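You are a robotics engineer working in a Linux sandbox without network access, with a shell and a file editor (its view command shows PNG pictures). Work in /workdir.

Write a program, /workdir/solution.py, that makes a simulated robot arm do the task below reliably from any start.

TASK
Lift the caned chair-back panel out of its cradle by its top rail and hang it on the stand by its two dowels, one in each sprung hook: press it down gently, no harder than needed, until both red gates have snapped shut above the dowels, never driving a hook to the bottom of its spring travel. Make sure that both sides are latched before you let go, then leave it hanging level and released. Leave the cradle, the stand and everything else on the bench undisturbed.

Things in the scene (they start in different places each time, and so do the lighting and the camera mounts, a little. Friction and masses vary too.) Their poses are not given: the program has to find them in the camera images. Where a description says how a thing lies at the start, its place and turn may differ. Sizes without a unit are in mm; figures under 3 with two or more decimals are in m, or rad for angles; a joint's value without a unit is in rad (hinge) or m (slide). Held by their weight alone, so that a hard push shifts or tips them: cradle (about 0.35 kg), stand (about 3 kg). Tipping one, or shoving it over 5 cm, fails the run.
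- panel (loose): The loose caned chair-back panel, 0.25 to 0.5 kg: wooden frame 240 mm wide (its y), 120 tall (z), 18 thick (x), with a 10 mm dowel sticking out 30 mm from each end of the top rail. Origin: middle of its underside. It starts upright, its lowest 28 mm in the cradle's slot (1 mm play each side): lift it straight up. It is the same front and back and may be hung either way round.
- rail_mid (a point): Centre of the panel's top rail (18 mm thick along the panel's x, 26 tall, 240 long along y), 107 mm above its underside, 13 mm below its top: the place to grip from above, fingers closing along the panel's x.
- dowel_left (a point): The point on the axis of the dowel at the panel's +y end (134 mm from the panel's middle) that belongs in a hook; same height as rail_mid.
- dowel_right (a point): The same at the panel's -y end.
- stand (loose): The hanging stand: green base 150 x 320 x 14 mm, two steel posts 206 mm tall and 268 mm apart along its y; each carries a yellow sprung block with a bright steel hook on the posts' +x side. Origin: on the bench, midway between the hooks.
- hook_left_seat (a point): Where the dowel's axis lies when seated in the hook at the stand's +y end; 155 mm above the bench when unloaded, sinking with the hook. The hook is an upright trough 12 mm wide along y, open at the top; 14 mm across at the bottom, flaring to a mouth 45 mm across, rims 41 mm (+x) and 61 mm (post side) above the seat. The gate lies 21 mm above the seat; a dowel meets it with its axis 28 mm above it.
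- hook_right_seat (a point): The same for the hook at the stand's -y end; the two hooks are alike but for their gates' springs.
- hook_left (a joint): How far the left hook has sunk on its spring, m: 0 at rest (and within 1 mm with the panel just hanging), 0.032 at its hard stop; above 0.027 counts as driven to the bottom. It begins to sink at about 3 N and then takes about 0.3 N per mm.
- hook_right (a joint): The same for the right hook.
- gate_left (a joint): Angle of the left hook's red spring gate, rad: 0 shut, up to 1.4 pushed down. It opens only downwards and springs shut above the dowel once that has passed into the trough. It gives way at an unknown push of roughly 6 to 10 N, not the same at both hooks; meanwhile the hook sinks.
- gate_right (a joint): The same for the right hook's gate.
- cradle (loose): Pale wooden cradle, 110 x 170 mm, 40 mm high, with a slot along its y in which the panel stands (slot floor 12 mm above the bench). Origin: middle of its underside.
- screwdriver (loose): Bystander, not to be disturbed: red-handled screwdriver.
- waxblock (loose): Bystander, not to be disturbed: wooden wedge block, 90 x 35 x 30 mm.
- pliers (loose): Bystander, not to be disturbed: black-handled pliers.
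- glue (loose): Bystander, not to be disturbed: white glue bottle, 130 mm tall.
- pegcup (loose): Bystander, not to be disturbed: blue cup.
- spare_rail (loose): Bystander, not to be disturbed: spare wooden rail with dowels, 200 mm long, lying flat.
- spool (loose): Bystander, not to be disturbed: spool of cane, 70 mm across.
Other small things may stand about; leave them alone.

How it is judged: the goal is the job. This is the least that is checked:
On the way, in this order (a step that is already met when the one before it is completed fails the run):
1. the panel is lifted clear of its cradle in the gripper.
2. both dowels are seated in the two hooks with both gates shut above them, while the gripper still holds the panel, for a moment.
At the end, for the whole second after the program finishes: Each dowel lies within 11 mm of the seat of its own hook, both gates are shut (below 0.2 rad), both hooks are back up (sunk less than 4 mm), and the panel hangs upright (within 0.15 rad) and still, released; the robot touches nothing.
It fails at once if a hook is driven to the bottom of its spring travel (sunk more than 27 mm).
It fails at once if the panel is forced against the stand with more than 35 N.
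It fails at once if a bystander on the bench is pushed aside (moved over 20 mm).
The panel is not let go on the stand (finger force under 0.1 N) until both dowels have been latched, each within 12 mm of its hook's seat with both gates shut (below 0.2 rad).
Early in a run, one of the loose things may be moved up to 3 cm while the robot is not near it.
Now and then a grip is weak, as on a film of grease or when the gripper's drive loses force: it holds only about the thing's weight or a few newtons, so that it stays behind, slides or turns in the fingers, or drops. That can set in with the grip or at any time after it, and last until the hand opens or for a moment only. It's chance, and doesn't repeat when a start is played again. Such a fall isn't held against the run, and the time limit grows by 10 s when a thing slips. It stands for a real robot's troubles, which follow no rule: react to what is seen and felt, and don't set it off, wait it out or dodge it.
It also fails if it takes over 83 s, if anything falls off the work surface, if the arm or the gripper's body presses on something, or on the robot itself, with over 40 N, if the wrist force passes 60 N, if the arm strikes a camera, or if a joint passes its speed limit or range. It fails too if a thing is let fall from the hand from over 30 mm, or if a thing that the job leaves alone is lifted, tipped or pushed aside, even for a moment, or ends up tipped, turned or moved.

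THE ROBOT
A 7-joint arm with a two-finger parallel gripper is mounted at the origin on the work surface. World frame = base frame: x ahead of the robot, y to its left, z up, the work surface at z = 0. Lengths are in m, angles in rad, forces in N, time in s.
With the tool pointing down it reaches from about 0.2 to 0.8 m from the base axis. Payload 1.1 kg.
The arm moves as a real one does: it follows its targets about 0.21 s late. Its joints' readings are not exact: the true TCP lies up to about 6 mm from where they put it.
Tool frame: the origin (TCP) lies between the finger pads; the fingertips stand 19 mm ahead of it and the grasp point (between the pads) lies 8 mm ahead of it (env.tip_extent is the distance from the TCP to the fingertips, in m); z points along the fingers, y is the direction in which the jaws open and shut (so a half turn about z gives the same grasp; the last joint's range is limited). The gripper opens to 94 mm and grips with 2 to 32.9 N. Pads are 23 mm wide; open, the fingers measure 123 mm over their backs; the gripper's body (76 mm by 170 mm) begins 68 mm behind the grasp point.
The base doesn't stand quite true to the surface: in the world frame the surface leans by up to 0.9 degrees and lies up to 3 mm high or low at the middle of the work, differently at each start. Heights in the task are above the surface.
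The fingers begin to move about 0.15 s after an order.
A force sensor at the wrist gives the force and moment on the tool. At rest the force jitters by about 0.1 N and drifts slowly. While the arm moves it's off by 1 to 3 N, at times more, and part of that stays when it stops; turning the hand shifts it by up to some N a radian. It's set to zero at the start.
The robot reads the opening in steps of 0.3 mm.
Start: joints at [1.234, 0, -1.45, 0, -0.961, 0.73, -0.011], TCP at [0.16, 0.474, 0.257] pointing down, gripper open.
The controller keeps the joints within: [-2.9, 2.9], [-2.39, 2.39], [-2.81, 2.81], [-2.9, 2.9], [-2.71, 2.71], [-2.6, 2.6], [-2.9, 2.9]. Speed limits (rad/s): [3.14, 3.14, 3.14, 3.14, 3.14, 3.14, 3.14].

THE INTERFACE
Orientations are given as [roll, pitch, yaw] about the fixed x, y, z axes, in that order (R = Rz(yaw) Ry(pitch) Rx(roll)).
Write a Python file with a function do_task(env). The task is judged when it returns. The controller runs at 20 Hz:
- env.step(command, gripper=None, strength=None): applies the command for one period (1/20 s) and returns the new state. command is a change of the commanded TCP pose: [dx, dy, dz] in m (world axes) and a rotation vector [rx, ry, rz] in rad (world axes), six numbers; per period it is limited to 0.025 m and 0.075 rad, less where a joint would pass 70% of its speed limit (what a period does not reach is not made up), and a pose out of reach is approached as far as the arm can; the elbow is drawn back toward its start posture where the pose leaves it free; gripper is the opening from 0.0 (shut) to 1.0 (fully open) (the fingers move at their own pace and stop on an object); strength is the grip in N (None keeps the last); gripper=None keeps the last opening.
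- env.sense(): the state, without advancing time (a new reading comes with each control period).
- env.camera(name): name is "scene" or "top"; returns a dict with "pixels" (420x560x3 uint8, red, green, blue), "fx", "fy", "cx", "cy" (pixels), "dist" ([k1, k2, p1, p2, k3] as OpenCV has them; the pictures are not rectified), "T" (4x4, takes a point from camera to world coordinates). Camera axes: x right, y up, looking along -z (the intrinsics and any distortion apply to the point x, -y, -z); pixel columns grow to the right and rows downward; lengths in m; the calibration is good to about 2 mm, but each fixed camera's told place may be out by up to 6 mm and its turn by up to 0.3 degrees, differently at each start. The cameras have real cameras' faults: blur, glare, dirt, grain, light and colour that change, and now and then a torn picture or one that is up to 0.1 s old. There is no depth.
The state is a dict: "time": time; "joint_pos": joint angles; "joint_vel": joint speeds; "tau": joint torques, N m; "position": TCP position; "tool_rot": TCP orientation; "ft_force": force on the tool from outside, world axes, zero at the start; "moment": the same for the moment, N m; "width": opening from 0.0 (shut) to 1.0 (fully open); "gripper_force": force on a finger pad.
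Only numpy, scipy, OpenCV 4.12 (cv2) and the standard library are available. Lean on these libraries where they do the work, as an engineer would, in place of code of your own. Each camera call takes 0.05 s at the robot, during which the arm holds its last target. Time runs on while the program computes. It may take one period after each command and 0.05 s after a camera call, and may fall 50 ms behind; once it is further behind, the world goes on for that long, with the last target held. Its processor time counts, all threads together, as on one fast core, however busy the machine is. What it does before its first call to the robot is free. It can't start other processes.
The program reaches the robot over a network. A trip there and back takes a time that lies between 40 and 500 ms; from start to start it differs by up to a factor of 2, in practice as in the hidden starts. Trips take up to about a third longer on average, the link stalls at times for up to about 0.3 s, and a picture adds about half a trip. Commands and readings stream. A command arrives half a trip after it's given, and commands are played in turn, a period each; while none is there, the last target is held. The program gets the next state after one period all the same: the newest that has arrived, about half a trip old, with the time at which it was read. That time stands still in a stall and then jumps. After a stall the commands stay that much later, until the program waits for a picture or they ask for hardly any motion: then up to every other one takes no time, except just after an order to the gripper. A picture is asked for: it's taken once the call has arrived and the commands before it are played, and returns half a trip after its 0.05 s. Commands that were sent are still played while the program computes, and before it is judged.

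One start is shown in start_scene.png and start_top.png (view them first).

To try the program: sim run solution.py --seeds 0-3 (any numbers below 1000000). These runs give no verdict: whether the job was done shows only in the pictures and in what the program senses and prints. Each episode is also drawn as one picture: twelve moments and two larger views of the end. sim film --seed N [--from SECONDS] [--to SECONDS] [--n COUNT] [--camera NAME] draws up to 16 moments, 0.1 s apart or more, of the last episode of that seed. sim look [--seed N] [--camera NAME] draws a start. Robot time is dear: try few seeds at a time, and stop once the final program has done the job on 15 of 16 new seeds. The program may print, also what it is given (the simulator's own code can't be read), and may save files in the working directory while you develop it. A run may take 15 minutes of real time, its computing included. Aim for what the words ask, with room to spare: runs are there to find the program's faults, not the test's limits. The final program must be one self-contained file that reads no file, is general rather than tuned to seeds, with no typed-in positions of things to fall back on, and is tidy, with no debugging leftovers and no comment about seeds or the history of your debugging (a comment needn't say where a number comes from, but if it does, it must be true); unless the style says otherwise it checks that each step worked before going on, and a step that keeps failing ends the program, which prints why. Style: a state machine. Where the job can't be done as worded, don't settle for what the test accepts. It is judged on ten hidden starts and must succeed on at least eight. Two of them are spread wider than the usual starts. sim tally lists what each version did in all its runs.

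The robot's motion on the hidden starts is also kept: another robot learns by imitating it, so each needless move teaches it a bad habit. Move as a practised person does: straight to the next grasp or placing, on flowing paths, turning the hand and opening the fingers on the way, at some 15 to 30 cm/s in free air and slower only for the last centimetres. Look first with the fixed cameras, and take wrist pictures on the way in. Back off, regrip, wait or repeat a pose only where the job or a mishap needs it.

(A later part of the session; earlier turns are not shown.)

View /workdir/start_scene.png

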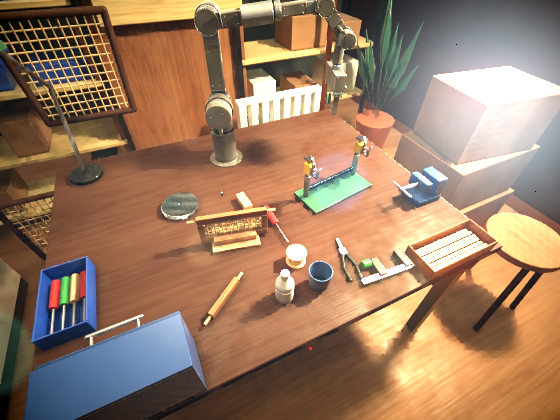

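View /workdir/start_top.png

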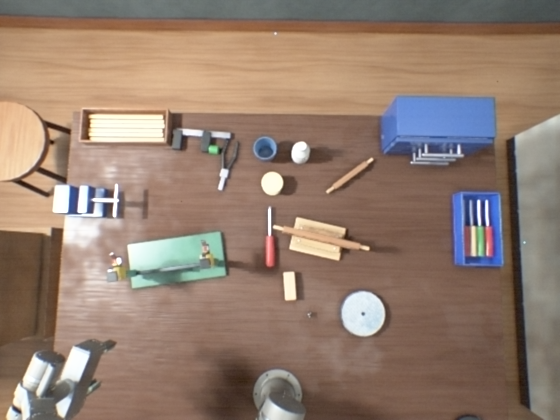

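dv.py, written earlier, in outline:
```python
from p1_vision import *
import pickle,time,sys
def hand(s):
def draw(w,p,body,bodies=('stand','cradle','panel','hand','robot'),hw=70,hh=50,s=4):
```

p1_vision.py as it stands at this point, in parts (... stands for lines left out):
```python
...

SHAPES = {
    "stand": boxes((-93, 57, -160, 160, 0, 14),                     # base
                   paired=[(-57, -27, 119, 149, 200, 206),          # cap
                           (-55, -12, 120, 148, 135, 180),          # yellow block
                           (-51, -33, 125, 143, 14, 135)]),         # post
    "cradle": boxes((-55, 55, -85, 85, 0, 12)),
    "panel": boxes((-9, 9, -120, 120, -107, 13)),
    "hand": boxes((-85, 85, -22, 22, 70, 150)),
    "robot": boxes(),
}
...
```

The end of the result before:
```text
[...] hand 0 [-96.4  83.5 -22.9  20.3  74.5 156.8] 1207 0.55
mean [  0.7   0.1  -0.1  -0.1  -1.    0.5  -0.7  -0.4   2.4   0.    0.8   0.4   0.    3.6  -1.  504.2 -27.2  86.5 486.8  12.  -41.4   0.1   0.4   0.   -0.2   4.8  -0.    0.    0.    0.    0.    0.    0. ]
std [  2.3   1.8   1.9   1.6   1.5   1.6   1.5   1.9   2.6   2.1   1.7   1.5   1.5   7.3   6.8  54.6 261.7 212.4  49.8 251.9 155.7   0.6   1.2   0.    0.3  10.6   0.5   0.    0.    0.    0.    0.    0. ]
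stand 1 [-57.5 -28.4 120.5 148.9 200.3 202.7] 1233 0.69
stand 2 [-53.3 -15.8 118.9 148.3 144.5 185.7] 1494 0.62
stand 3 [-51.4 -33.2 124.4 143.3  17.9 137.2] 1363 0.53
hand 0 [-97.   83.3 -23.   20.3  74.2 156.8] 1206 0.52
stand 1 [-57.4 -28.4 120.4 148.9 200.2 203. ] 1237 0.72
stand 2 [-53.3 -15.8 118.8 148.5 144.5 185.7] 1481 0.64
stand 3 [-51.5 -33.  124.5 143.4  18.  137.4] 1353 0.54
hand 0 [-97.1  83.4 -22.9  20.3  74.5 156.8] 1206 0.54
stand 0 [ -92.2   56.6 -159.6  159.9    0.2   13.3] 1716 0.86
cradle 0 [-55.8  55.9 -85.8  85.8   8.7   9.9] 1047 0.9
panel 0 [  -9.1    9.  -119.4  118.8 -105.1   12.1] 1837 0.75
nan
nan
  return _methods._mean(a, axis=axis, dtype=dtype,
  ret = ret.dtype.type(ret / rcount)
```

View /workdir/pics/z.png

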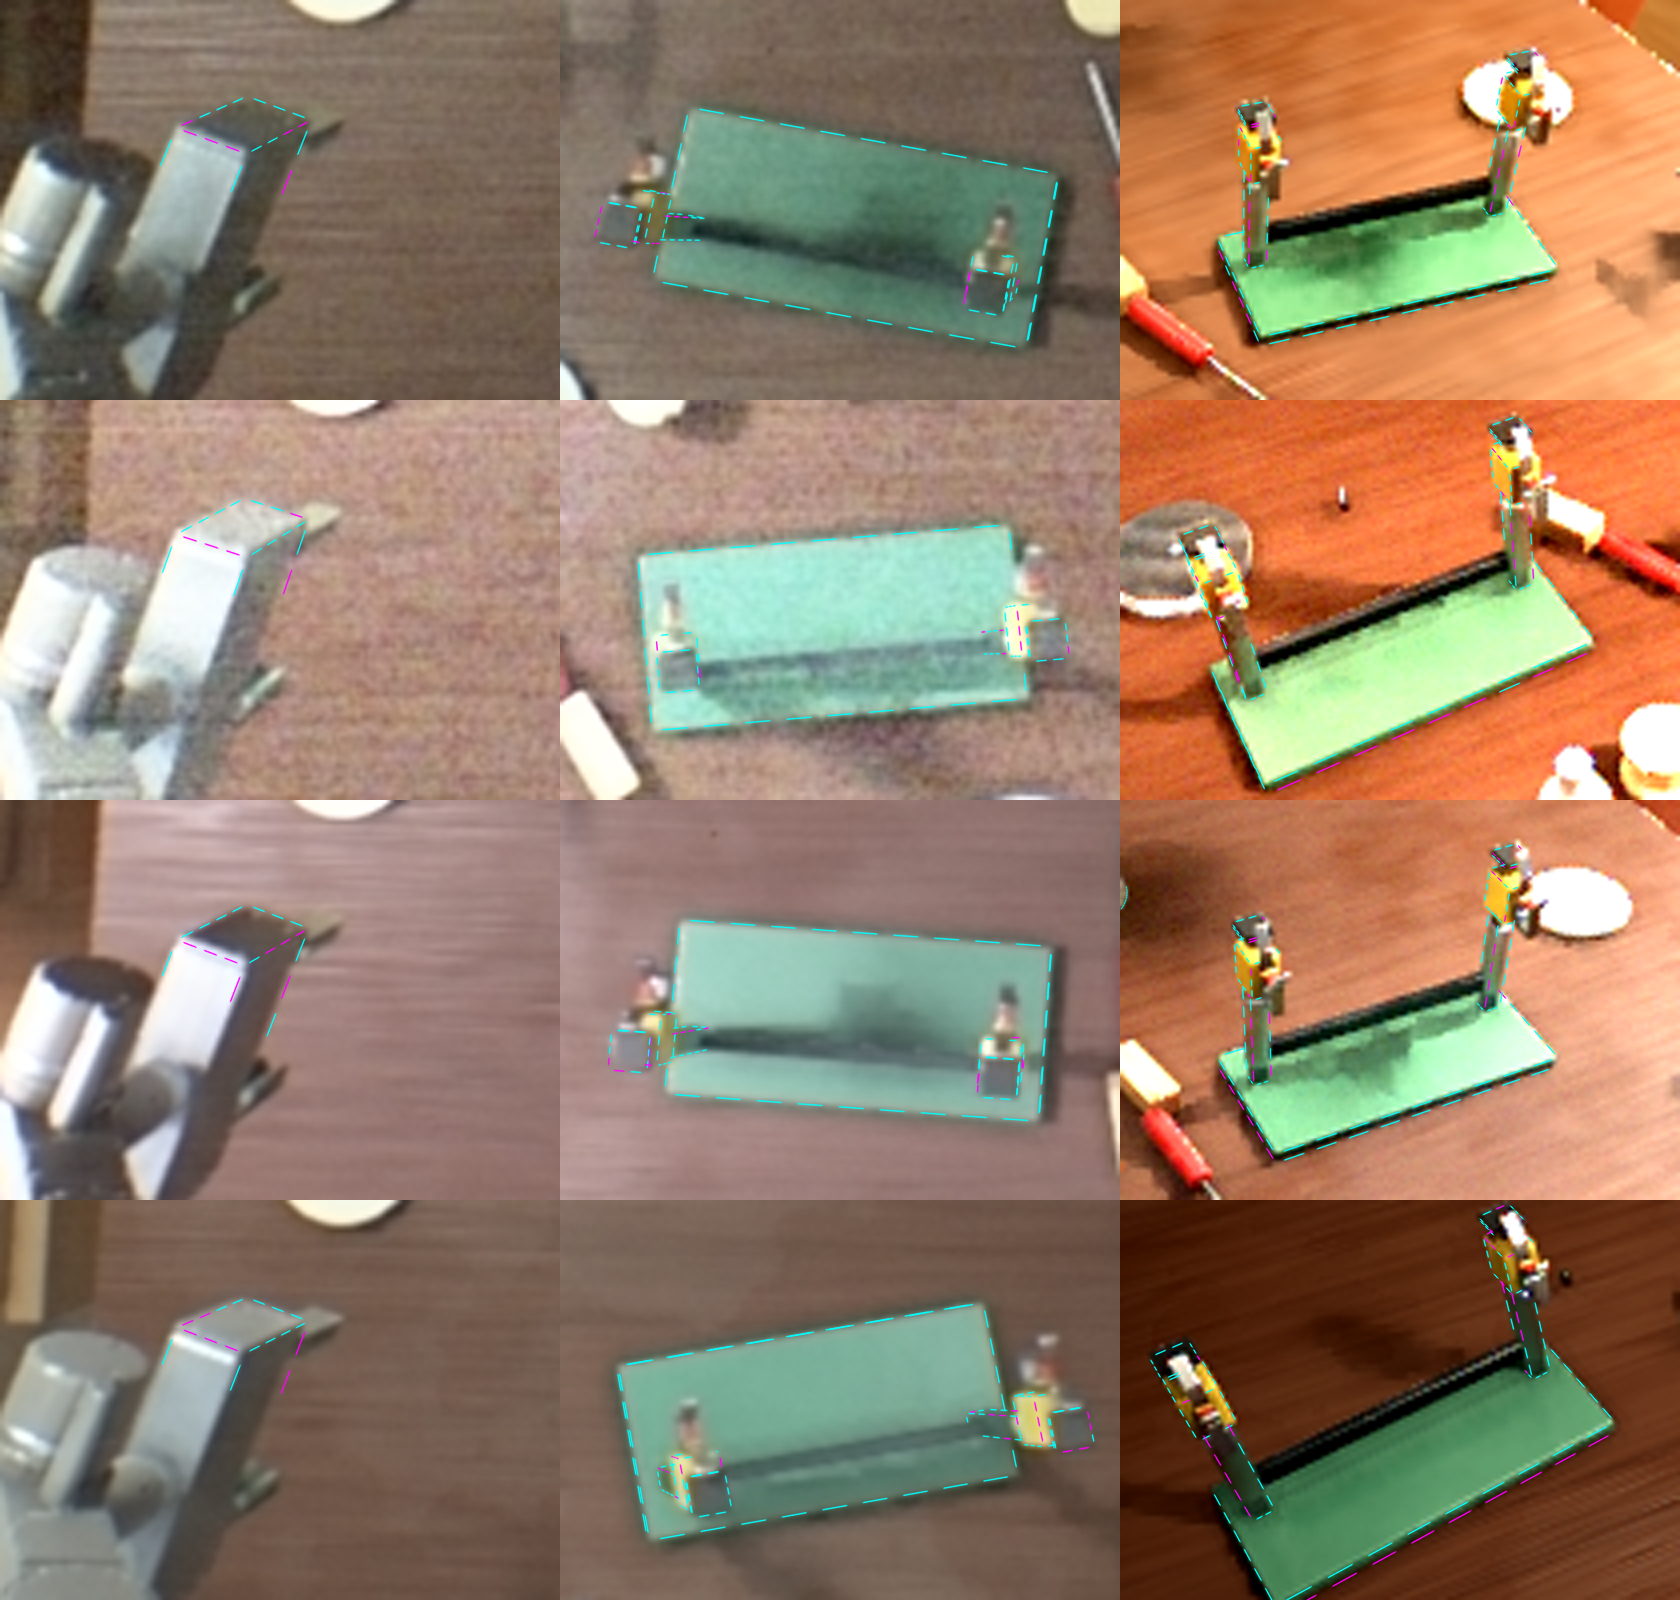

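```bash
cd /workdir; sed -i 's/(-57, -27, 119, 149, 200, 206)/(-57, -28, 120, 148, 200, 204)/; s/(-55, -12, 120, 148, 135, 180)/(-53, -15, 119, 149, 144, 186)/; s/(-51, -33, 125, 143, 14, 135)/(-52, -32, 124, 144, 14, 138)/; s/(-85, 85, -22, 22, 70, 150)/(-84, 84, -22, 22, 74, 157)/' p1_vision.py
cat > p2_arm.py <<'E'


# ---------------------------------------------------------------------------- motion

class Arm:
    """Streams poses of the hand's frame to the robot and keeps its latest readings."""

    TOOL_TO_HAND = Rotation.from_euler("xyz", [np.pi, 0, -np.pi / 2]).inv()
    GRASP_AHEAD = 8 * MM
    STROKE = 94 * MM
    WRIST_RANGE = 2.8

    def __init__(self, env):
        self.env = env
        self.readings = deque([env.sense()], maxlen=20)
        self.target = self.pose()
        self.opening = self.strength = None

    def pose(self, age=0):
        reading = self.readings[-1 - age]
        tool = Rotation.from_euler("xyz", reading["tool_rot"])
        return frame(reading["position"] + tool.apply(self.GRASP_AHEAD * UP),
                     (tool * self.TOOL_TO_HAND).as_rotvec())

    def gap(self):
        return self.readings[-1]["width"] * self.STROKE

    def wrench(self, count=1):
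        """Mean force and moment of the latest readings."""
        return np.mean([np.r_[r["ft_force"], r["moment"]] for r in list(self.readings)[-count:]], 0)

    def grip(self, gap, strength=None):
        self.opening, self.strength = gap / self.STROKE, strength

    def note(self, reading):
        if reading["time"] > self.readings[-1]["time"]:
            self.readings.append(reading)

    def send(self, pose):
        command = np.r_[pose[:3, 3] - self.target[:3, 3], rotvec_of(pose @ np.linalg.inv(self.target))]
        self.target = pose
        self.note(self.env.step(command, self.opening, self.strength))
        self.opening = self.strength = None

    def wait(self, done, seconds):
        """Hold the target until done() or the time is up; returns done()."""
        for _ in range(round(seconds / DT)):
            if done():
                return True
            self.send(self.target)
        return done()

    def still(self):
        if len(self.readings) < 2:
            return True
        here = self.pose()[:3, 3]
        speed = np.linalg.norm(here - self.pose(1)[:3, 3]) / (self.readings[-1]["time"] - self.readings[-2]["time"])
        return speed < 0.02 and np.linalg.norm(here - self.target[:3, 3]) < 8 * MM

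    def pictures(self):
        self.wait(self.still, 1.0)
        shots = {name: self.env.camera(name) for name in ("top", "scene")}
        self.note(self.env.sense())
        return [Picture(name, shot) for name, shot in shots.items()]

    def move(self, goal, via=(), speed=0.28, leave=(0, 1), arrive=(0, 1), end_speed=0.0, abort=None):
        """Glide to a pose on a curve that rounds the via points, turning on the way.

        leave and arrive are (length, speed) of slow stretches at the ends, in which the hand
        does not turn. Returns False if abort() made the arm brake early.
        """
        start = self.target
        path = curve([start[:3, 3], *via, goal[:3, 3]])
        turn = rotvec_of(goal @ np.linalg.inv(start))
        run = np.r_[0, np.cumsum(np.linalg.norm(np.diff(path, axis=0), axis=1) + 1e-6)]
        left, free, push = run[-1] - run, max(run[-1] - leave[0] - arrive[0], run[-1] / 3), 2 * 0.55
        pace = np.sqrt(np.minimum.reduce([
            push * run, end_speed ** 2 + push * left,
            leave[1] ** 2 + push * np.maximum(run - leave[0], 0),
            arrive[1] ** 2 + push * np.maximum(left - arrive[0], 0)]))
        pace = np.minimum(pace, min(speed, 0.8 * free / (np.linalg.norm(turn) + 1e-9)))
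        times = np.r_[0, np.cumsum(2 * np.diff(run) / (pace[1:] + pace[:-1]))]
        now, rate, braking = 0.0, 1.0, False
        while now < times[-1] and rate > 0:
            now += rate * DT
            share = np.clip((np.interp(now, times, run) - min(leave[0], run[-1] - free)) / free, 0, 1)
            pose = frame(rotvec=turn * share ** 2 * (3 - 2 * share)) @ start
            pose[:3, 3] = [np.interp(now, times, axis) for axis in path.T]
            self.send(pose)
            braking = braking or (abort is not None and abort())
            rate -= 0.25 * braking
        return not braking

    def wrist_angle(self, pose):
        """About where the last joint would stand with the hand pointing down at a pose."""
        here = self.pose()
        swing = np.arctan2(pose[1, 3], pose[0, 3]) - np.arctan2(here[1, 3], here[0, 3])
        return self.readings[-1]["joint_pos"][6] + swing - rotvec_of(pose @ np.linalg.inv(here))[2]


def curve(corners):
    """Points on a smooth curve from the first corner to the last, rounding those between."""
    degree = min(2, len(corners) - 1)
    knots = np.r_[[0] * degree, np.linspace(0, 1, len(corners) - degree + 1), [1] * degree]
    return BSpline(knots, np.array(corners), degree)(np.linspace(0, 1, 400))
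E
cat > p3_job.py <<'E'


def do_task(env):
    arm=Arm(env);w=World(arm.pose());print(w.survey(*arm.pictures()))
    g=w.pose('panel');g=frame(g[:3,3],yaw_of(g)*UP);pre=frame(.048*UP)@g
    arm.grip(.06);s=arm.target[:3,3]
    arm.move(pre,[np.r_[pre[:2,3],.28]])
    P=arm.pictures();w.told_hand=arm.pose();w.loosen('cradle',w.ON_BENCH);w.loosen('stand',w.ON_BENCH)
    B=('stand','cradle','panel','hand')
    print(w.fit(P,B,{(p.name,b):w.best_shift(p,b,2.5)[0] for p in P for b in B}),(w.state*1e3).round(1))
    g=w.pose('cradle');g[:3,3]=w.pose('panel')[:3,3]-w.state[27:30]
    arm.move(g,speed=.1);arm.wait(arm.still,1);z=arm.wrench(3)
    arm.grip(0,32);arm.wait(lambda:arm.readings[-1]['gripper_force']>20,2)
    w.pass_panel('hand',[.0005,.003,.003,.02,.01,.005]);w.loosen('hand',[.002]*3+[.003]*3)
    S=w.pose('stand');h=S@frame((.065,0,.265))
    arm.move(h,[g[:3,3]+.05*UP,g[:3,3]+.09*UP,np.r_[max(g[0,3],h[0,3]+.04),g[1,3],.27]],leave=(.03,.07))
    P=arm.pictures();w.told_hand=arm.pose();w.loosen('stand',w.ON_BENCH);B=('stand','panel','hand')
    print(w.fit(P,B,{(p.name,b):w.best_shift(p,b,2.5)[0] for p in P for b in B}),(w.state*1e3).round(1))
    print('weight',arm.wrench(2)-z)
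    S=w.pose('stand');off=np.linalg.inv(w.pose('panel'))@arm.pose()
    env.mark(('S',S,off))
    arm.move(S@frame((0,0,.2))@off,[(S@frame((0,0,.255))@off)[:3,3]],speed=.12);arm.wait(lambda:False,.7)
    z=arm.wrench(3);d=np.array([0,0,.2]);yaw=0
    while d[2]>.155-.016:
        f=(arm.wrench()-z).reshape(2,3)@S[:3,:3]
        if f[0,2]>22:break
        d[2]-=.012*DT
        arm.send(S@frame(d,yaw*UP)@off)
    arm.wait(lambda:False,.8)
    while d[2]<.155+.022:
        f=(arm.wrench()-z).reshape(2,3)@S[:3,:3]
        if f[0,2]<-4:break
        d[2]+=.012*DT
        arm.send(S@frame(d,yaw*UP)@off)
    arm.move(S@frame((0,0,.155))@off,speed=.03);arm.pictures()
    arm.grip(.06);arm.wait(lambda:arm.gap()>.04,1);arm.move(frame(.08*UP)@arm.target);arm.pictures()
E
cat > rec.py <<'E'


_do = do_task
def do_task(env):
    import pickle,time,traceback
    class Rec:
        tip_extent=env.tip_extent
        log=[]
        def sense(s): r=env.sense();s.log.append(('sense',r));return r
        def step(s,c,gripper=None,strength=None): r=env.step(c,gripper,strength);s.log.append(('step',r,c,gripper));return r
        def camera(s,n): r=env.camera(n);s.log.append(('cam',r,n));return r
        def mark(s,m): s.log.append(('mark',m))
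    r=Rec()
    if 'hook' in globals(): hook(r)
    try: _do(r)
    except Exception: print(traceback.format_exc())
    pickle.dump(r.log,open('/workdir/data/new_%d.pk'%time.time_ns(),'wb'))
E
cat > run.sh <<'E'
#!/bin/bash
cd /workdir; cat p1_vision.py p2_arm.py p3_job.py > solution.py; cat solution.py ${HOOK:-/dev/null} rec.py > dev.py
for s in "$@"; do sim run dev.py --seeds $s | grep -v '^1 run'; mv data/new_*.pk data/r$s.pk; done
E
chmod +x run.sh; cat > tr.py <<'E'
from dv import *
np.set_printoptions(precision=2,floatmode='fixed',sign=' ')
L=pickle.load(open(f'data/r{sys.argv[1]}.pk','rb'));t0,t1,k=float(sys.argv[2]),float(sys.argv[3]),int(sys.argv[4])
M=[e[1] for e in L if e[0]=='mark' and e[1][0]=='S'];S,off=M[0][1:] if M else (np.eye(4),)*2
c=hand(L[0][1])[:3,3].copy();n=0
for e in L:
    if e[0]=='mark' and e[1][0]=='S':S,off=e[1][1:]
    if e[0]=='step':
        s=e[1];c+=e[2][:3];n+=1
        if t0<s['time']<t1 and n%k==0:
            H=hand(s);T=np.linalg.inv(S)@H@np.linalg.inv(off)
            print('%.2f'%s['time'],'p %5.1f %5.1f %5.1f'%tuple(T[:3,3]*1e3-[0,0,155]),'lag %4.1f %4.1f %4.1f'%tuple((c-H[:3,3])@S[:3,:3]*1e3),'r %3.0f %3.0f %3.0f'%tuple(rotvec_of(T)*1e3),s['ft_force']@S[:3,:3],s['moment']@S[:3,:3],'%.1f %.1f'%(s['width']*94,s['gripper_force']))
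E
bash run.sh 4; python3 tr.py 4 4 30 2
```

```text
seed 4: ran (26.4 s, 0.65 s of it while the program computed)
  peaks (forces smoothed over 0.04 s; joint_speed as a share of its limit): {'wrist_N': 14.25, 'joint_speed': 0.27}
  printed:
    {'stand': np.float64(0.7748917748917749), 'cradle': np.float64(0.9534883720930233), 'panel': np.float64(0.8488372093023255), 'robot': np.float64(1.0)}
    {'stand': np.float64(0.7652173913043478), 'cradle': np.float64(0.9629629629629629), 'panel': np.float64(0.8387096774193549), 'hand': np.float64(0.8076923076923077)} [-3.000e-01  1.400e+00  8.000e-01  1.700e+00 -1.100e+00  4.400e+00
     -7.000e-01 -4.100e+00 -1.200e+00 -1.700e+00 -1.300e+00 -9.000e-01
      2.200e+00  1.100e+00  5.200e+00  4.967e+02 -3.474e+02  1.286e+02
      4.707e+02  1.581e+02 -1.609e+02 -8.000e-01  9.000e-01  1.000e-01
     -3.000e-01  1.770e+01 -6.000e-01 -1.700e+00 -1.800e+00  2.000e-01
      8.000e-01  1.000e-01 -1.500e+00]
    {'stand': np.float64(0.8), 'panel': np.float64(0.7368421052631579), 'hand': np.float64(0.6666666666666666)} [-3.000e-01  2.000e+00  1.200e+00  1.400e+00 -1.200e+00  4.400e+00
     -9.000e-01 -4.000e+00 -1.100e+00 -1.800e+00 -1.500e+00 -7.000e-01
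      2.500e+00  1.100e+00  5.700e+00  4.972e+02 -3.473e+02  1.295e+02
      4.708e+02  1.581e+02 -1.608e+02 -0.000e+00  1.600e+00  3.000e-01
      8.800e+00 -1.700e+00 -5.000e-01 -3.400e+00 -0.000e+00 -1.000e-01
      1.700e+00  2.000e-01 -1.100e+00]
    weight [ 0.5480331  -0.37113561 -3.26498388 -0.02865526 -0.00538881  0.00532029]
seed 4 drawn, picture: /workdir/pics/film_26_4.png
4.41 p  35.6 508.8  12.8 lag -0.2 -0.3 -1.5 r  11  -9 -302 [ 0.26  0.04  0.16] [-0.00 -0.01 -0.00] 60.0 0.0
4.52 p  35.6 508.8  12.8 lag  0.1 -0.1 -6.9 r  11  -9 -302 [ 0.14  0.09  0.14] [-0.00 -0.00  0.01] 60.0 0.0
4.61 p  35.6 508.8  12.7 lag  0.5  0.2 -16.5 r  11  -9 -302 [ 0.34 -0.01  0.15] [ 0.00 -0.01 -0.01] 60.0 0.0
4.71 p  35.8 508.8  11.9 lag  0.7  0.5 -25.7 r  11 -10 -302 [ 0.46 -0.05  0.23] [-0.01 -0.01 -0.01] 60.0 0.0
4.81 p  36.3 508.9   8.1 lag  0.7  0.8 -31.7 r  11 -11 -302 [ 0.31 -0.70  1.08] [-0.01 -0.01  0.01] 60.0 0.0
4.90 p  36.4 508.9   1.4 lag  1.0  1.1 -33.8 r  11  -9 -300 [ 0.76  0.15  0.10] [-0.01 -0.02 -0.01] 60.0 0.0
5.01 p  36.5 509.4  -8.1 lag  1.1  0.7 -28.0 r  12  -7 -298 [-0.23  0.41 -0.22] [-0.00 -0.01 -0.00] 60.0 0.0
5.12 p  37.0 509.7 -18.1 lag  0.6  0.4 -18.1 r  12  -5 -296 [ 0.38 -0.20 -0.58] [-0.01 -0.00 -0.01] 60.0 0.0
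5.22 p  37.2 509.9 -26.9 lag  0.4  0.2 -9.4 r  12  -3 -294 [ 0.98 -0.20 -0.56] [-0.00 -0.02 -0.00] 60.0 0.0
5.31 p  37.2 510.0 -32.3 lag  0.4  0.2 -4.0 r  11  -2 -293 [ 0.17  0.16 -0.07] [-0.01 -0.01 -0.01] 60.0 0.0
5.42 p  37.5 510.0 -34.6 lag  0.1  0.1 -1.6 r  12  -3 -293 [ 0.16  0.30 -0.14] [-0.00 -0.02 -0.01] 60.0 0.0
5.52 p  37.9 510.1 -34.9 lag -0.3  0.0 -1.3 r  12  -4 -293 [ 0.39  0.18 -0.10] [ 0.01 -0.01 -0.00] 60.0 0.0
5.62 p  38.0 510.1 -35.0 lag -0.4 -0.0 -1.2 r  12  -5 -293 [ 0.25  0.17  0.08] [-0.01 -0.01 -0.01] 60.0 0.0
5.71 p  38.0 510.1 -35.0 lag -0.4 -0.0 -1.2 r  12  -5 -293 [ 0.27  0.09  0.16] [-0.00 -0.01 -0.00] 60.0 0.0
5.81 p  38.0 510.1 -35.1 lag -0.4 -0.0 -1.1 r  12  -4 -293 [ 0.33  0.10  0.09] [-0.00 -0.01 -0.01] 50.2 0.0
5.92 p  38.0 510.1 -35.1 lag -0.4  0.0 -1.1 r  12  -4 -293 [ 0.17  0.03 -0.07] [-0.01 -0.01 -0.00] 29.7 0.0
6.02 p  38.4 510.2 -35.2 lag -0.8 -0.1 -1.1 r  13  -5 -292 [-0.14  0.22  2.00] [ 0.05  0.08  0.02] 17.9 31.5
6.12 p  38.4 510.2 -35.2 lag -0.8 -0.1  1.7 r  13  -5 -292 [ 0.04  0.08  2.44] [ 0.02  0.04  0.02] 17.9 31.5
6.22 p  38.4 510.2 -35.2 lag -0.8 -0.1  8.5 r  13  -5 -292 [ 0.26  0.07  2.58] [ 0.02  0.06  0.02] 17.9 31.5
6.31 p  38.4 510.2 -35.2 lag -0.9 -0.0 15.5 r  13  -5 -292 [ 0.19 -0.01  2.39] [ 0.02  0.05  0.02] 17.9 31.5
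6.42 p  38.2 510.2 -35.2 lag -0.8 -0.0 22.5 r  12  -5 -292 [ 1.67  1.09  1.21] [ 0.24 -0.30  0.02] 17.9 31.5
6.52 p  36.1 509.8 -34.9 lag  1.3  0.4 29.2 r  10   2 -292 [ 1.53  0.43 -4.00] [ 0.01 -0.27 -0.01] 17.9 31.6
6.62 p  33.5 509.3 -30.7 lag  3.9  0.9 35.2 r   7  11 -292 [ 0.04  0.11 -4.67] [-0.07 -0.06 -0.00] 17.9 31.5
6.72 p  35.2 509.6 -21.3 lag  2.1  0.6 41.4 r   8   6 -292 [ 0.18  0.33 -3.93] [-0.01 -0.04 -0.01] 17.9 31.5
6.82 p  36.0 509.8 -11.5 lag  3.1  0.2 52.4 r  10   3 -292 [-0.56  0.85 -4.75] [ 0.05  0.19 -0.00] 17.9 31.5
6.92 p  37.0 510.1  -0.9 lag 20.6 -2.4 60.3 r  11  -1 -292 [ 0.83  0.89 -3.60] [ 0.00 -0.06 -0.00] 17.9 31.5
7.02 p  37.3 510.2  13.3 lag 44.1 -5.6 60.4 r  11  -2 -292 [ 1.33 -0.09 -4.19] [-0.01 -0.00  0.00] 17.9 31.5
7.12 p  39.4 510.6  31.8 lag 66.8 -10.0 54.0 r  11  -2 -288 [-0.34 -0.58 -6.99] [-0.05  0.10 -0.00] 17.9 31.5
7.22 p  50.5 511.6  54.8 lag 70.1 -32.5 39.3 r  14 -10 -278 [-0.55 -0.42 -3.37] [ 0.05  0.03  0.01] 17.9 31.5
7.32 p  67.8 509.9  72.3 lag 57.3 -58.0 26.4 r  14  -9 -269 [ 1.11 -0.56 -1.57] [ 0.00  0.09 -0.01] 17.9 31.5
7.41 p  88.3 506.4  84.4 lag 37.7 -82.3 17.1 r  14 -10 -259 [ 1.13  1.01 -3.96] [ 0.11 -0.04  0.00] 17.9 31.5
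7.52 p 108.2 492.6  94.7 lag 17.0 -96.5  9.0 r  14 -10 -244 [ 0.25  0.55 -2.93] [ 0.12 -0.13 -0.01] 17.9 31.5
7.61 p 117.3 472.8 100.4 lag  5.9 -104.6  4.9 r  14  -9 -232 [ 0.96  0.71 -1.97] [ 0.05 -0.09  0.00] 17.9 31.5
7.69 p 121.4 451.6 104.3 lag -0.9 -111.3  2.2 r  13  -8 -220 [ 1.36  0.91 -2.06] [ 0.01 -0.07 -0.00] 17.9 31.5
7.79 p 123.4 424.6 107.9 lag -6.1 -112.1 -0.3 r  13  -9 -204 [ 1.91 -0.97 -3.23] [-0.00 -0.04 -0.00] 17.9 31.5
7.92 p 123.2 390.1 110.5 lag -9.8 -105.3 -2.2 r  13  -9 -182 [ 1.76  1.94 -3.48] [-0.01 -0.02 -0.00] 17.9 31.5
8.02 p 121.5 362.3 112.1 lag -12.2 -105.3 -3.2 r  13  -9 -164 [-0.33  0.49 -2.64] [-0.02 -0.02 -0.00] 17.9 31.5
8.11 p 119.1 336.9 113.8 lag -14.2 -107.6 -4.4 r  13 -10 -147 [-0.31 -0.26 -4.45] [-0.02 -0.02  0.00] 17.9 31.5
8.20 p 115.9 311.6 114.7 lag -15.8 -110.0 -5.0 r  13  -9 -129 [ 0.36 -1.78 -4.07] [-0.01 -0.02 -0.01] 17.9 31.5
8.31 p 111.5 281.8 115.4 lag -16.3 -107.8 -5.3 r  13  -7 -109 [ 1.72  0.74 -2.96] [-0.03  0.00 -0.00] 17.9 31.5
8.42 p 107.5 251.9 116.0 lag -17.3 -105.5 -5.9 r  13  -8 -90 [-2.18  0.25 -3.96] [-0.02 -0.03  0.01] 17.9 31.5
8.51 p 103.6 226.7 116.5 lag -18.7 -107.8 -6.2 r  13  -8 -74 [-2.61  0.54 -4.64] [-0.03 -0.02 -0.00] 17.9 31.5
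8.61 p  99.2 199.2 116.9 lag -19.7 -107.9 -6.6 r  13  -8 -57 [-0.30 -1.17 -4.29] [-0.03 -0.01  0.00] 17.9 31.5
8.70 p  95.0 174.0 117.1 lag -21.0 -109.9 -6.9 r  13  -8 -43 [ 0.66  0.11 -3.95] [-0.03 -0.00  0.01] 17.9 31.5
8.82 p  89.5 142.0 117.4 lag -20.2 -101.0 -7.2 r  13  -8 -28 [ 0.48  0.81 -3.69] [-0.04 -0.01  0.00] 17.9 31.5
8.90 p  85.4 119.1 117.5 lag -19.8 -96.0 -7.4 r  13  -8 -18 [ 1.24  1.61 -3.85] [-0.03 -0.01 -0.00] 17.9 31.5
9.02 p  79.5  87.5 117.6 lag -16.6 -76.6 -7.6 r  13  -8  -8 [ 1.11 -0.87 -4.13] [-0.06 -0.01 -0.01] 17.9 31.5
9.12 p  74.7  62.7 117.4 lag -12.9 -57.3 -7.5 r  13  -8  -2 [ 0.26 -2.12 -2.33] [-0.08  0.00  0.01] 17.9 31.5
9.21 p  70.9  43.7 117.2 lag -9.8 -41.8 -7.3 r  13  -8   1 [ 0.43 -0.33 -2.70] [-0.10  0.01 -0.01] 17.9 31.5
9.32 p  67.5  25.8 116.2 lag -6.4 -23.8 -6.2 r  13  -8   1 [ 0.70 -0.36 -3.14] [-0.12 -0.01  0.00] 17.9 31.5
9.42 p  64.9  14.8 113.9 lag -3.8 -12.8 -4.0 r  14  -7   0 [ 0.34  0.14 -3.97] [-0.10  0.01  0.00] 17.9 31.5
9.52 p  62.7   7.8 112.2 lag -1.7 -5.9 -2.3 r  14  -4  -1 [ 0.73 -1.02 -3.70] [-0.10  0.00 -0.01] 17.9 31.5
9.62 p  61.8   4.7 111.5 lag -0.7 -2.8 -1.5 r  13  -3  -2 [ 0.33 -0.61 -3.50] [-0.07 -0.01 -0.00] 17.9 31.5
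10.38 p  61.3   2.3 110.9 lag -0.9 -0.4 -1.0 r  12  -2  -2 [ 0.35 -0.07 -3.59] [-0.03 -0.01 -0.00] 17.9 31.5
10.48 p  61.3   2.3 110.9 lag -6.3 -0.6 -2.0 r  12  -2  -2 [ 0.35 -0.15 -3.62] [-0.04 -0.01 -0.00] 17.9 31.5
10.57 p  61.3   2.3 110.9 lag -16.6 -0.9 -4.7 r  12  -2  -2 [ 0.30 -0.03 -3.51] [-0.03 -0.02 -0.00] 17.9 31.5
10.68 p  61.0   1.9 110.9 lag -27.4 -0.8 -9.1 r  12  -2  -2 [ 0.22 -0.06 -3.41] [-0.01 -0.04  0.00] 17.9 31.5
10.78 p  59.7   0.4 109.6 lag -36.4  0.3 -13.8 r  11  -4  -2 [ 0.96 -0.84 -4.02] [-0.06 -0.10 -0.01] 17.9 31.5
10.88 p  51.8   0.2 106.2 lag -37.5  0.3 -18.4 r  11  -4  -1 [-0.14 -0.16 -3.51] [-0.03 -0.06 -0.01] 17.9 31.5
10.98 p  40.9   0.3 103.3 lag -33.4 -0.0 -25.3 r  10  -2  -2 [ 0.98  0.68 -3.38] [-0.03 -0.00  0.00] 17.9 31.5
11.07 p  31.7  -0.3  99.5 lag -28.7  0.4 -32.5 r   8  -3  -2 [ 0.05  1.00 -2.66] [-0.03 -0.00 -0.00] 17.9 31.5
11.18 p  21.5  -0.7  92.4 lag -20.9  0.8 -37.0 r   6  -3  -2 [-0.26 -1.17 -3.67] [-0.03  0.01 -0.01] 17.9 31.5
11.27 p  14.8  -1.0  85.4 lag -14.8  1.0 -37.9 r   4  -2  -1 [ 0.22 -0.12 -2.87] [-0.02  0.01  0.00] 17.9 31.5
11.36 p   9.0  -1.2  76.4 lag -9.0  1.2 -31.4 r   3  -2  -1 [-0.79  0.10 -3.70] [-0.02  0.03 -0.00] 17.9 31.5
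11.48 p   3.7  -0.9  62.6 lag -3.7  0.9 -17.6 r   2  -0  -1 [ 1.28  0.14 -4.91] [-0.04 -0.01 -0.01] 17.9 31.5
11.58 p   1.0   0.1  53.0 lag -1.0 -0.1 -8.0 r   4   2  -1 [ 0.14 -0.06 -5.01] [-0.02  0.01  0.00] 17.9 31.5
11.68 p  -0.2   0.8  47.7 lag  0.2 -0.8 -2.7 r   5   3  -0 [ 0.41 -0.01 -4.15] [-0.01 -0.02  0.00] 17.9 31.5
11.78 p  -0.4   0.9  46.2 lag  0.4 -0.9 -1.2 r   4   3  -0 [ 0.47 -0.26 -3.75] [-0.02 -0.02 -0.01] 17.9 31.5
11.88 p  -0.3   0.8  46.1 lag  0.3 -0.8 -1.1 r   3   2  -0 [-0.05  0.06 -3.38] [-0.01  0.00 -0.01] 17.9 31.5
11.97 p   0.1   0.4  46.2 lag -0.1 -0.4 -1.2 r   2   0   0 [ 0.86 -0.23 -3.54] [-0.03 -0.04  0.01] 17.9 31.5
12.08 p   0.1   0.4  46.1 lag -0.1 -0.4 -1.1 r   2   0   0 [ 0.47 -0.13 -3.61] [-0.02 -0.02 -0.01] 17.9 31.5
12.18 p   0.2   0.4  46.0 lag -0.2 -0.4 -2.2 r   2  -0   0 [ 0.47 -0.16 -3.44] [-0.02 -0.02 -0.01] 17.9 31.5
12.28 p   0.2   0.3  46.0 lag -0.2 -0.3 -3.4 r   2  -0   0 [ 0.33  0.02 -3.52] [-0.01 -0.03 -0.00] 17.9 31.5
12.38 p   0.3   0.2  46.0 lag -0.3 -0.2 -4.6 r   1  -1   0 [ 0.45 -0.26 -3.22] [-0.01 -0.02  0.00] 17.9 31.5
12.48 p   0.4   0.2  45.5 lag -0.4 -0.2 -5.3 r   1  -1   0 [ 0.27 -0.02 -3.78] [-0.02 -0.01 -0.01] 17.9 31.5
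12.58 p   0.1   0.4  44.4 lag -0.1 -0.4 -5.4 r   2  -0   0 [ 0.46  0.00 -3.74] [-0.01 -0.01 -0.01] 17.9 31.5
12.68 p   0.0   0.5  43.5 lag -0.0 -0.5 -5.7 r   2  -0   0 [ 0.55  0.23 -3.45] [-0.01 -0.01 -0.00] 17.9 31.5
12.78 p   0.2   0.3  42.7 lag -0.2 -0.3 -6.1 r   1  -1   0 [ 0.39 -0.17 -3.48] [-0.02 -0.03 -0.00] 17.9 31.5
12.88 p   0.3   0.3  41.8 lag -0.3 -0.3 -6.4 r   0  -2   0 [ 0.40 -0.02 -3.51] [-0.02 -0.01 -0.00] 17.9 31.5
12.98 p   0.3   0.3  40.8 lag -0.3 -0.3 -6.6 r   0  -2   0 [ 0.38 -0.14 -3.14] [-0.02 -0.02 -0.00] 17.9 31.5
13.06 p   0.3   0.2  40.2 lag -0.3 -0.2 -7.2 r  -0  -2   0 [-0.06 -0.17 -3.53] [-0.01 -0.01  0.00] 17.9 31.5
13.17 p   0.3   0.2  39.2 lag -0.3 -0.2 -7.4 r  -1  -3   0 [ 0.32 -0.05 -3.64] [-0.01 -0.01 -0.00] 17.9 31.5
13.27 p   0.4   0.2  38.3 lag -0.4 -0.2 -7.7 r  -1  -3   0 [ 0.15  0.17 -3.07] [-0.02 -0.02  0.00] 17.9 31.5
13.38 p   0.4   0.2  36.5 lag -0.4 -0.2 -7.1 r  -0  -3   0 [-0.04  0.60 -3.37] [-0.01 -0.02 -0.00] 17.9 31.5
13.48 p   0.3   0.3  34.2 lag -0.3 -0.3 -6.0 r   1  -1   0 [ 0.04  0.04 -3.55] [-0.02 -0.02  0.01] 17.9 31.5
13.58 p   0.2   0.4  32.4 lag -0.2 -0.4 -5.4 r   1  -1   0 [ 0.14  0.18 -3.69] [-0.03 -0.01 -0.00] 17.9 31.5
13.66 p   0.2   0.4  31.4 lag -0.2 -0.4 -5.5 r   2  -0   0 [ 0.01  0.09 -3.30] [-0.01 -0.02 -0.00] 17.9 31.5
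13.78 p   0.3   0.3  30.2 lag -0.3 -0.3 -5.6 r   2  -0   0 [-0.55  0.84  1.44] [ 0.11  0.15 -0.01] 17.9 31.5
13.88 p   0.4   0.2  29.9 lag -0.4 -0.2 -6.5 r   1  -1   0 [-0.84  1.01  2.84] [ 0.18  0.22 -0.00] 17.9 31.5
13.98 p   0.5   0.1  29.0 lag -0.5 -0.1 -6.8 r   1  -1   0 [-1.27  1.36  4.00] [ 0.22  0.27  0.01] 17.9 31.5
14.07 p   0.5   0.1  27.9 lag -0.5 -0.1 -6.9 r   0  -2   0 [-0.90  1.52  4.61] [ 0.22  0.32  0.00] 17.9 31.5
14.16 p   0.5   0.1  26.5 lag -0.5 -0.1 -6.7 r   1  -1   0 [-1.18  1.22  5.25] [ 0.21  0.34 -0.00] 17.9 31.5
14.28 p   0.5   0.1  24.8 lag -0.5 -0.1 -6.2 r   1  -1   0 [-1.86  1.04  5.81] [ 0.19  0.37 -0.01] 17.9 31.5
14.38 p   0.5   0.1  23.7 lag -0.5 -0.1 -6.3 r   1  -1   0 [-2.09  1.13  6.81] [ 0.20  0.41 -0.00] 17.9 31.5
14.47 p   0.5   0.1  22.8 lag -0.5 -0.1 -6.6 r   1  -1   0 [-2.21  0.77  7.71] [ 0.23  0.45 -0.01] 17.9 31.5
14.57 p   0.4   0.1  21.8 lag -0.4 -0.1 -6.8 r   1  -1   1 [-1.61  2.07  8.01] [ 0.39  0.36 -0.01] 17.9 31.5
14.68 p   0.4   0.1  20.7 lag -0.4 -0.1 -6.9 r   0  -1   1 [-1.89  2.32  8.37] [ 0.39  0.41  0.00] 17.9 31.5
14.78 p   0.5   0.1  19.7 lag -0.5 -0.1 -7.1 r   0  -1   1 [-2.09  1.85  8.91] [ 0.41  0.44 -0.01] 17.9 31.5
14.88 p   0.5   0.1  18.7 lag -0.5 -0.1 -7.3 r   0  -1   1 [-2.01  2.14  9.23] [ 0.40  0.48  0.00] 17.9 31.5
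14.98 p   0.5   0.1  17.6 lag -0.5 -0.1 -7.4 r   0  -2   1 [-2.27  2.39 10.11] [ 0.44  0.49 -0.02] 17.9 31.5
15.08 p   0.7  -0.2  16.7 lag -0.7  0.2 -7.7 r  -0  -2   1 [-2.07  1.93 10.29] [ 0.39  0.42 -0.04] 17.9 31.5
15.18 p   0.9  -0.3  15.8 lag -0.9  0.3 -8.0 r  -1  -3   1 [-1.81  2.25 10.60] [ 0.42  0.42 -0.07] 17.9 31.5
15.28 p   1.3  -0.6  14.8 lag -1.3  0.6 -8.3 r  -2  -4   0 [-1.02  1.74 11.30] [ 0.38  0.25 -0.12] 17.9 31.5
15.38 p   1.7  -1.0  13.8 lag -1.7  1.0 -8.4 r  -3  -5   0 [  0.16   2.14  11.51] [ 0.37  0.10 -0.16] 17.9 31.5
15.48 p   2.2  -1.4  12.9 lag -2.2  1.4 -8.7 r  -4  -7   0 [  0.38   2.17  11.51] [ 0.34 -0.07 -0.20] 17.9 31.6
15.57 p   2.8  -1.9  12.0 lag -2.8  1.9 -9.0 r  -6  -8   0 [  1.83   1.96  11.16] [ 0.28 -0.29 -0.27] 17.9 31.6
15.68 p   3.5  -2.5  10.9 lag -3.5  2.5 -9.2 r  -8 -10  -1 [  3.47   1.66  10.45] [ 0.15 -0.60 -0.37] 17.9 31.6
15.78 p   4.0  -2.9   9.7 lag -4.0  2.9 -9.2 r  -9 -12  -1 [ 3.51  0.68  9.37] [-0.13 -0.60 -0.34] 17.9 31.6
15.88 p   3.5  -3.2   7.5 lag -3.5  3.2 -8.2 r  -9 -10  -1 [-0.01 -0.85  7.87] [-0.32  0.01  0.06] 17.9 32.0
15.98 p   3.1  -3.1   6.2 lag -3.1  3.1 -8.0 r  -8  -9   0 [ 2.15 -0.94  7.73] [-0.39 -0.36  0.16] 17.9 32.0
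16.08 p   3.0  -3.1   5.3 lag -3.0  3.1 -8.3 r  -8  -9   0 [ 1.97 -1.06  8.39] [-0.39 -0.35  0.15] 17.9 32.0
16.18 p   3.0  -3.1   4.3 lag -3.0  3.1 -8.5 r  -8  -9   0 [ 1.57 -0.33  8.78] [-0.30 -0.30  0.13] 17.9 32.0
16.28 p   3.0  -3.1   3.5 lag -3.0  3.1 -8.9 r  -8  -9   0 [ 1.51 -0.61  9.07] [-0.31 -0.26  0.12] 17.9 32.0
16.38 p   3.1  -3.1   2.7 lag -3.1  3.1 -9.4 r  -8 -10   0 [ 2.15 -0.18  9.23] [-0.20 -0.40  0.17] 17.9 32.0
16.48 p   3.3  -3.2   1.7 lag -3.3  3.2 -9.6 r  -8 -10   1 [ 3.26  0.83  9.86] [ 0.06 -0.60  0.25] 17.9 32.0
16.58 p   3.4  -3.2   0.5 lag -3.4  3.2 -9.6 r  -9 -10   1 [ 4.70  0.53  9.11] [ 0.23 -0.76  0.32] 17.9 32.0
16.66 p   3.4  -3.2  -0.4 lag -3.4  3.2 -9.9 r  -9 -10   2 [ 4.75  0.88  9.11] [ 0.26 -0.77  0.33] 17.9 32.0
16.78 p   3.6  -3.4  -2.1 lag -3.6  3.4 -9.3 r  -9 -11   3 [ 5.82 -0.49  5.81] [ 0.40 -0.97  0.34] 17.9 32.0
16.88 p   2.3  -2.5  -4.9 lag -2.3  2.5 -7.7 r  -6  -7   1 [ 1.69 -0.43  7.15] [ 0.14 -0.31 -0.05] 17.9 32.0
16.98 p   2.2  -2.4  -5.8 lag -2.2  2.4 -8.1 r  -6  -7   1 [ 1.22 -1.20  7.99] [ 0.11 -0.21 -0.04] 17.9 32.0
17.07 p   2.2  -2.4  -6.6 lag -2.2  2.4 -8.5 r  -6  -7   1 [ 1.48 -1.18  8.44] [ 0.09 -0.22 -0.04] 17.9 32.0
17.18 p   2.2  -2.4  -7.6 lag -2.2  2.4 -8.6 r  -6  -7   1 [ 1.12 -0.89  9.03] [ 0.08 -0.19 -0.05] 17.9 32.0
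17.28 p   2.2  -2.4  -8.6 lag -2.2  2.4 -7.6 r  -6  -7   1 [ 0.95 -1.08  9.82] [ 0.10 -0.15 -0.05] 17.9 32.0
17.38 p   2.2  -2.4  -9.6 lag -2.2  2.4 -6.6 r  -6  -7   1 [ 0.79 -1.03 10.44] [ 0.11 -0.10 -0.05] 17.9 32.0
17.48 p   2.2  -2.4 -10.7 lag -2.2  2.4 -5.6 r  -6  -7   1 [ 0.87 -1.15 10.69] [ 0.13 -0.08 -0.05] 17.9 32.0
17.58 p   2.2  -2.4 -11.4 lag -2.2  2.4 -4.8 r  -6  -7   1 [ 0.68 -0.82 10.89] [ 0.11 -0.06 -0.07] 17.9 32.0
17.68 p   2.2  -2.4 -11.7 lag -2.2  2.4 -4.5 r  -6  -7   1 [ 0.74 -0.92 11.05] [ 0.12 -0.03 -0.06] 17.9 32.0
17.77 p   2.2  -2.4 -11.8 lag -2.2  2.4 -4.4 r  -6  -7   1 [ 0.76 -0.94 11.04] [ 0.12 -0.02 -0.06] 17.9 32.0
17.88 p   2.2  -2.4 -11.9 lag -2.2  2.4 -4.4 r  -6  -7   1 [ 0.44 -0.80 10.95] [ 0.13 -0.02 -0.05] 17.9 32.0
17.98 p   2.2  -2.4 -11.9 lag -2.2  2.4 -4.4 r  -6  -7   1 [ 0.52 -0.86 11.01] [ 0.14 -0.01 -0.06] 17.9 32.0
18.07 p   2.2  -2.4 -11.9 lag -2.2  2.4 -3.1 r  -6  -7   1 [ 0.46 -0.77 11.05] [ 0.14 -0.00 -0.05] 17.9 32.0
18.18 p   2.2  -2.4 -11.9 lag -2.2  2.4 -1.9 r  -6  -7   1 [ 0.19 -0.82 11.08] [ 0.15  0.01 -0.05] 17.9 32.0
18.27 p   2.2  -2.4 -11.9 lag -2.2  2.4 -0.7 r  -6  -7   1 [ 0.36 -0.87 10.99] [ 0.16  0.00 -0.06] 17.9 32.0
18.38 p   2.2  -2.4 -11.9 lag -2.2  2.4  0.5 r  -6  -7   1 [ 0.36 -0.72 11.04] [ 0.16  0.00 -0.05] 17.9 32.0
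18.48 p   2.2  -2.5 -11.9 lag -2.2  2.4  1.7 r  -6  -7   1 [ 0.41 -0.74 10.88] [ 0.16  0.01 -0.05] 17.9 32.0
18.57 p   2.2  -2.4 -11.9 lag -2.2  2.4  2.9 r  -6  -7   1 [ 0.27 -0.80 10.97] [ 0.16  0.00 -0.05] 17.9 32.0
18.68 p   2.2  -2.4 -11.9 lag -2.2  2.4  4.0 r  -6  -7   1 [ 1.26 -1.65 10.98] [-0.01 -0.18 -0.05] 17.9 32.0
18.78 p   2.2  -2.4 -11.9 lag -2.2  2.4  5.2 r  -6  -7   1 [ 2.11 -2.13 10.75] [-0.09 -0.36 -0.04] 17.9 32.0
18.88 p   2.0  -2.2 -11.8 lag -2.0  2.2  6.4 r  -5  -6   1 [ 3.19 -2.16 11.02] [-0.10 -0.55 -0.11] 17.9 32.0
18.97 p   2.0  -2.1 -11.3 lag -2.0  2.1  7.1 r  -5  -6   1 [ 3.20 -1.77 10.42] [-0.02 -0.51 -0.11] 17.9 32.0
19.06 p   2.0  -2.1 -10.7 lag -2.0  2.1  7.6 r  -4  -5   1 [ 2.83 -1.28  9.74] [ 0.04 -0.47 -0.10] 17.9 32.0
19.18 p   2.0  -2.1  -9.9 lag -2.0  2.1  8.1 r  -4  -5   1 [ 2.74 -0.86  9.22] [ 0.10 -0.43 -0.11] 17.9 32.0
19.28 p   2.0  -2.1  -9.2 lag -2.0  2.1  8.5 r  -3  -4   1 [ 2.70 -1.13  8.74] [ 0.08 -0.46 -0.11] 17.9 32.0
19.38 p   2.0  -2.1  -8.4 lag -2.0  2.1  9.0 r  -3  -4   1 [ 2.88 -1.15  8.58] [ 0.06 -0.50 -0.11] 17.9 32.0
19.48 p   2.0  -2.1  -7.7 lag -2.0  2.1  9.5 r  -3  -4   1 [ 2.96 -1.40  7.99] [ 0.03 -0.52 -0.13] 17.9 32.0
19.57 p   2.0  -2.1  -7.1 lag -2.0  2.1 10.1 r  -2  -3   1 [ 2.99 -1.38  7.69] [ 0.00 -0.52 -0.13] 17.9 32.0
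19.68 p   1.9  -2.1  -6.3 lag -1.9  2.1 10.5 r  -2  -3   1 [ 3.31 -1.70  7.38] [-0.05 -0.53 -0.16] 17.9 32.0
19.78 p   1.9  -2.0  -5.5 lag -1.9  2.0 10.9 r  -2  -2   0 [ 3.07 -1.43  6.62] [-0.06 -0.55 -0.17] 17.9 32.0
19.88 p   1.8  -2.0  -4.8 lag -1.8  2.0 11.4 r  -1  -2   0 [ 3.37 -2.01  6.40] [-0.09 -0.56 -0.19] 17.9 32.0
19.98 p   1.7  -1.9  -4.1 lag -1.7  1.9 11.8 r  -1  -1  -0 [ 3.42 -1.61  5.88] [-0.09 -0.57 -0.22] 17.9 32.0
20.08 p   1.7  -1.9  -3.3 lag -1.7  1.9 12.3 r  -0  -1  -0 [ 3.55 -1.86  5.28] [-0.11 -0.58 -0.24] 17.9 32.0
20.18 p   1.6  -1.8  -2.6 lag -1.6  1.8 12.8 r   0  -0  -0 [ 3.79 -1.85  5.16] [-0.12 -0.62 -0.27] 17.9 32.0
20.28 p   1.3  -1.4  -1.3 lag -1.3  1.4 12.7 r   1   1  -2 [ 5.78 -2.43  3.19] [-0.20 -1.01 -0.40] 17.9 32.0
20.38 p   1.2  -1.3   1.4 lag -1.2  1.3 11.2 r   1  -0  -1 [ 6.82 -2.05 -0.74] [ 0.15 -1.18 -0.26] 17.9 32.0
20.48 p   1.1  -1.2   2.3 lag -1.1  1.2 11.5 r   1   0  -1 [ 7.00 -1.64 -1.12] [ 0.12 -1.23 -0.22] 17.9 32.0
20.58 p   0.9  -1.0   3.2 lag -0.9  1.0 11.8 r   2   1  -1 [ 6.94 -1.84 -1.79] [ 0.17 -1.22 -0.17] 17.9 32.0
20.68 p   0.6  -0.7   3.7 lag -0.6  0.7 12.5 r   3   2  -1 [ 6.33 -1.31 -3.87] [-0.11 -1.17 -0.12] 17.9 32.0
20.77 p   0.2  -0.4   4.1 lag -0.2  0.4 13.3 r   4   3  -1 [ 6.34 -0.76 -4.85] [-0.16 -1.13 -0.07] 17.9 32.0
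20.88 p  -0.1  -0.1   4.9 lag  0.1  0.1 13.7 r   5   4  -1 [ 6.35 -0.34 -4.87] [-0.06 -1.13 -0.05] 17.9 32.0
20.98 p  -0.2  -0.0   6.1 lag  0.2  0.0 13.7 r   5   5  -1 [ 6.36 -0.13 -4.98] [-0.03 -1.14 -0.05] 17.9 32.0
21.08 p  -0.2  -0.0   7.4 lag  0.2  0.0 13.6 r   5   5  -1 [ 5.50  0.11 -4.47] [-0.10 -1.02 -0.08] 17.9 32.0
21.18 p  -0.5   0.1   8.8 lag  0.5 -0.1 13.4 r   6   5  -1 [ 4.59 -0.22 -3.82] [-0.16 -0.85 -0.19] 17.9 32.0
21.28 p  -2.0   1.4  11.8 lag  2.0 -1.4  8.3 r   9   9  -1 [ 0.40  0.30 -3.38] [ 0.01 -0.04 -0.03] 17.9 32.0
21.38 p  -2.2   1.6  15.2 lag  2.3 -1.6  1.9 r   8   8  -1 [ 0.39 -0.07 -3.15] [-0.01 -0.01 -0.00] 17.9 32.0
21.48 p  -1.7   1.1  17.6 lag  1.7 -1.1 -3.4 r   6   6  -1 [  1.68  -2.05 -14.64] [-0.04 -0.28 -0.01] 17.9 32.0
21.58 p  -1.8   1.1  17.6 lag  1.8 -1.1 -6.3 r   6   6  -1 [  1.33  -1.77 -14.11] [-0.03 -0.27 -0.01] 17.9 32.0
21.68 p  -1.7   1.1  17.6 lag  1.7 -1.1 -9.3 r   6   6  -1 [  0.45  -0.83 -13.38] [ 0.15 -0.09 -0.01] 17.9 32.0
21.78 p  -1.4   0.8  17.6 lag  1.4 -0.8 -12.2 r   5   5  -1 [ -1.71   1.69 -12.06] [ 0.67  0.26 -0.08] 17.9 32.0
21.88 p  -0.3  -0.2  17.2 lag  0.3  0.2 -14.8 r   1   1  -1 [-0.60  0.37 -7.18] [ 0.54  0.07 -0.11] 17.9 32.0
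21.97 p   0.9  -1.3  15.7 lag -0.9  1.4 -15.6 r  -3  -4  -1 [-0.13 -0.35 -3.20] [ 0.01 -0.01 -0.01] 17.9 32.0
22.08 p   1.3  -1.7  12.6 lag -1.3  1.7 -12.7 r  -5  -6  -0 [ 0.22  0.21 -3.09] [-0.01 -0.03 -0.00] 17.9 32.0
22.18 p   0.7  -1.1   9.7 lag -0.7  1.1 -9.7 r  -4  -5  -0 [ 0.59  0.07 -3.75] [ 0.00 -0.01 -0.00] 17.9 32.0
22.28 p   0.4  -0.8   7.0 lag -0.4  0.8 -7.1 r  -4  -5  -0 [ 0.63 -0.12 -4.16] [ 0.00 -0.02 -0.01] 17.9 32.0
22.93 p   0.2  -0.5   1.8 lag -0.2  0.5 -1.8 r  -0  -1  -0 [-0.24 -0.96  1.18] [ 0.13  0.08 -0.00] 17.9 32.0
23.03 p   0.3  -0.5   1.7 lag -0.3  0.5 -1.7 r  -0  -1  -0 [-0.22 -0.75  1.71] [ 0.10  0.09  0.01] 17.9 32.0
23.14 p   0.3  -0.5   1.7 lag -0.3  0.5 -1.7 r   0  -1  -0 [-0.28 -0.78  2.11] [ 0.07  0.09  0.02] 17.9 32.0
23.23 p   0.3  -0.3   1.2 lag -0.3  0.3 -1.2 r   0  -1  -0 [ 0.27  0.06  0.43] [-0.04 -0.01 -0.00] 22.2 0.0
23.34 p   0.0   0.3   0.2 lag -0.0 -0.3 -0.2 r   2  -0  -0 [ 0.16 -0.14  0.01] [-0.03 -0.01  0.01] 41.5 0.0
23.43 p   0.0   0.3   0.1 lag -0.0 -0.3  2.7 r   3  -0  -0 [ 0.10 -0.27  0.13] [-0.02 -0.02 -0.01] 56.0 0.0
23.54 p   0.0   0.3   0.1 lag -0.1 -0.3 10.9 r   3  -0  -0 [ 0.02 -0.30  0.09] [-0.02 -0.01  0.00] 59.7 0.0
23.64 p   0.0   0.3   0.1 lag -0.1 -0.3 24.6 r   3  -0  -0 [ 0.14 -0.23  0.08] [-0.01 -0.02 -0.00] 60.0 0.0
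23.74 p  -0.1   0.4   0.1 lag -0.1 -0.3 43.5 r   3   0  -0 [ 0.31 -0.62  0.23] [-0.05 -0.04 -0.00] 60.0 0.0
23.83 p  -1.6   1.8   1.8 lag  1.2 -1.6 59.0 r   8   6  -0 [ 0.84 -0.27  0.19] [-0.00 -0.01  0.00] 60.0 0.0
23.93 p  -1.7   1.9  11.5 lag  1.3 -1.7 61.1 r  11   9  -1 [ 0.11 -1.03 -2.03] [-0.02 -0.01 -0.00] 60.0 0.0
24.04 p  -0.7   0.8  31.6 lag  0.3 -0.7 47.3 r   8   5  -1 [ 2.91  1.08  0.58] [-0.03 -0.03  0.00] 60.0 0.0
24.13 p   0.2  -0.0  50.0 lag -0.6  0.2 30.0 r   3   1  -1 [ 0.93  0.42  0.86] [-0.02 -0.01  0.00] 60.0 0.0
24.23 p   0.4  -0.3  65.5 lag -0.9  0.4 14.5 r   1  -2  -1 [ 0.53  0.23  0.02] [-0.02 -0.02  0.01] 60.0 0.0
24.34 p   0.2  -0.2  75.2 lag -0.7  0.3  4.8 r   1  -2  -1 [ 0.35 -0.55  0.02] [-0.01 -0.01 -0.01] 60.0 0.0
24.43 p  -0.0   0.1  78.6 lag -0.4  0.1  1.4 r   1  -1  -1 [ 0.67 -0.30 -0.23] [-0.01 -0.02  0.00] 60.0 0.0
```

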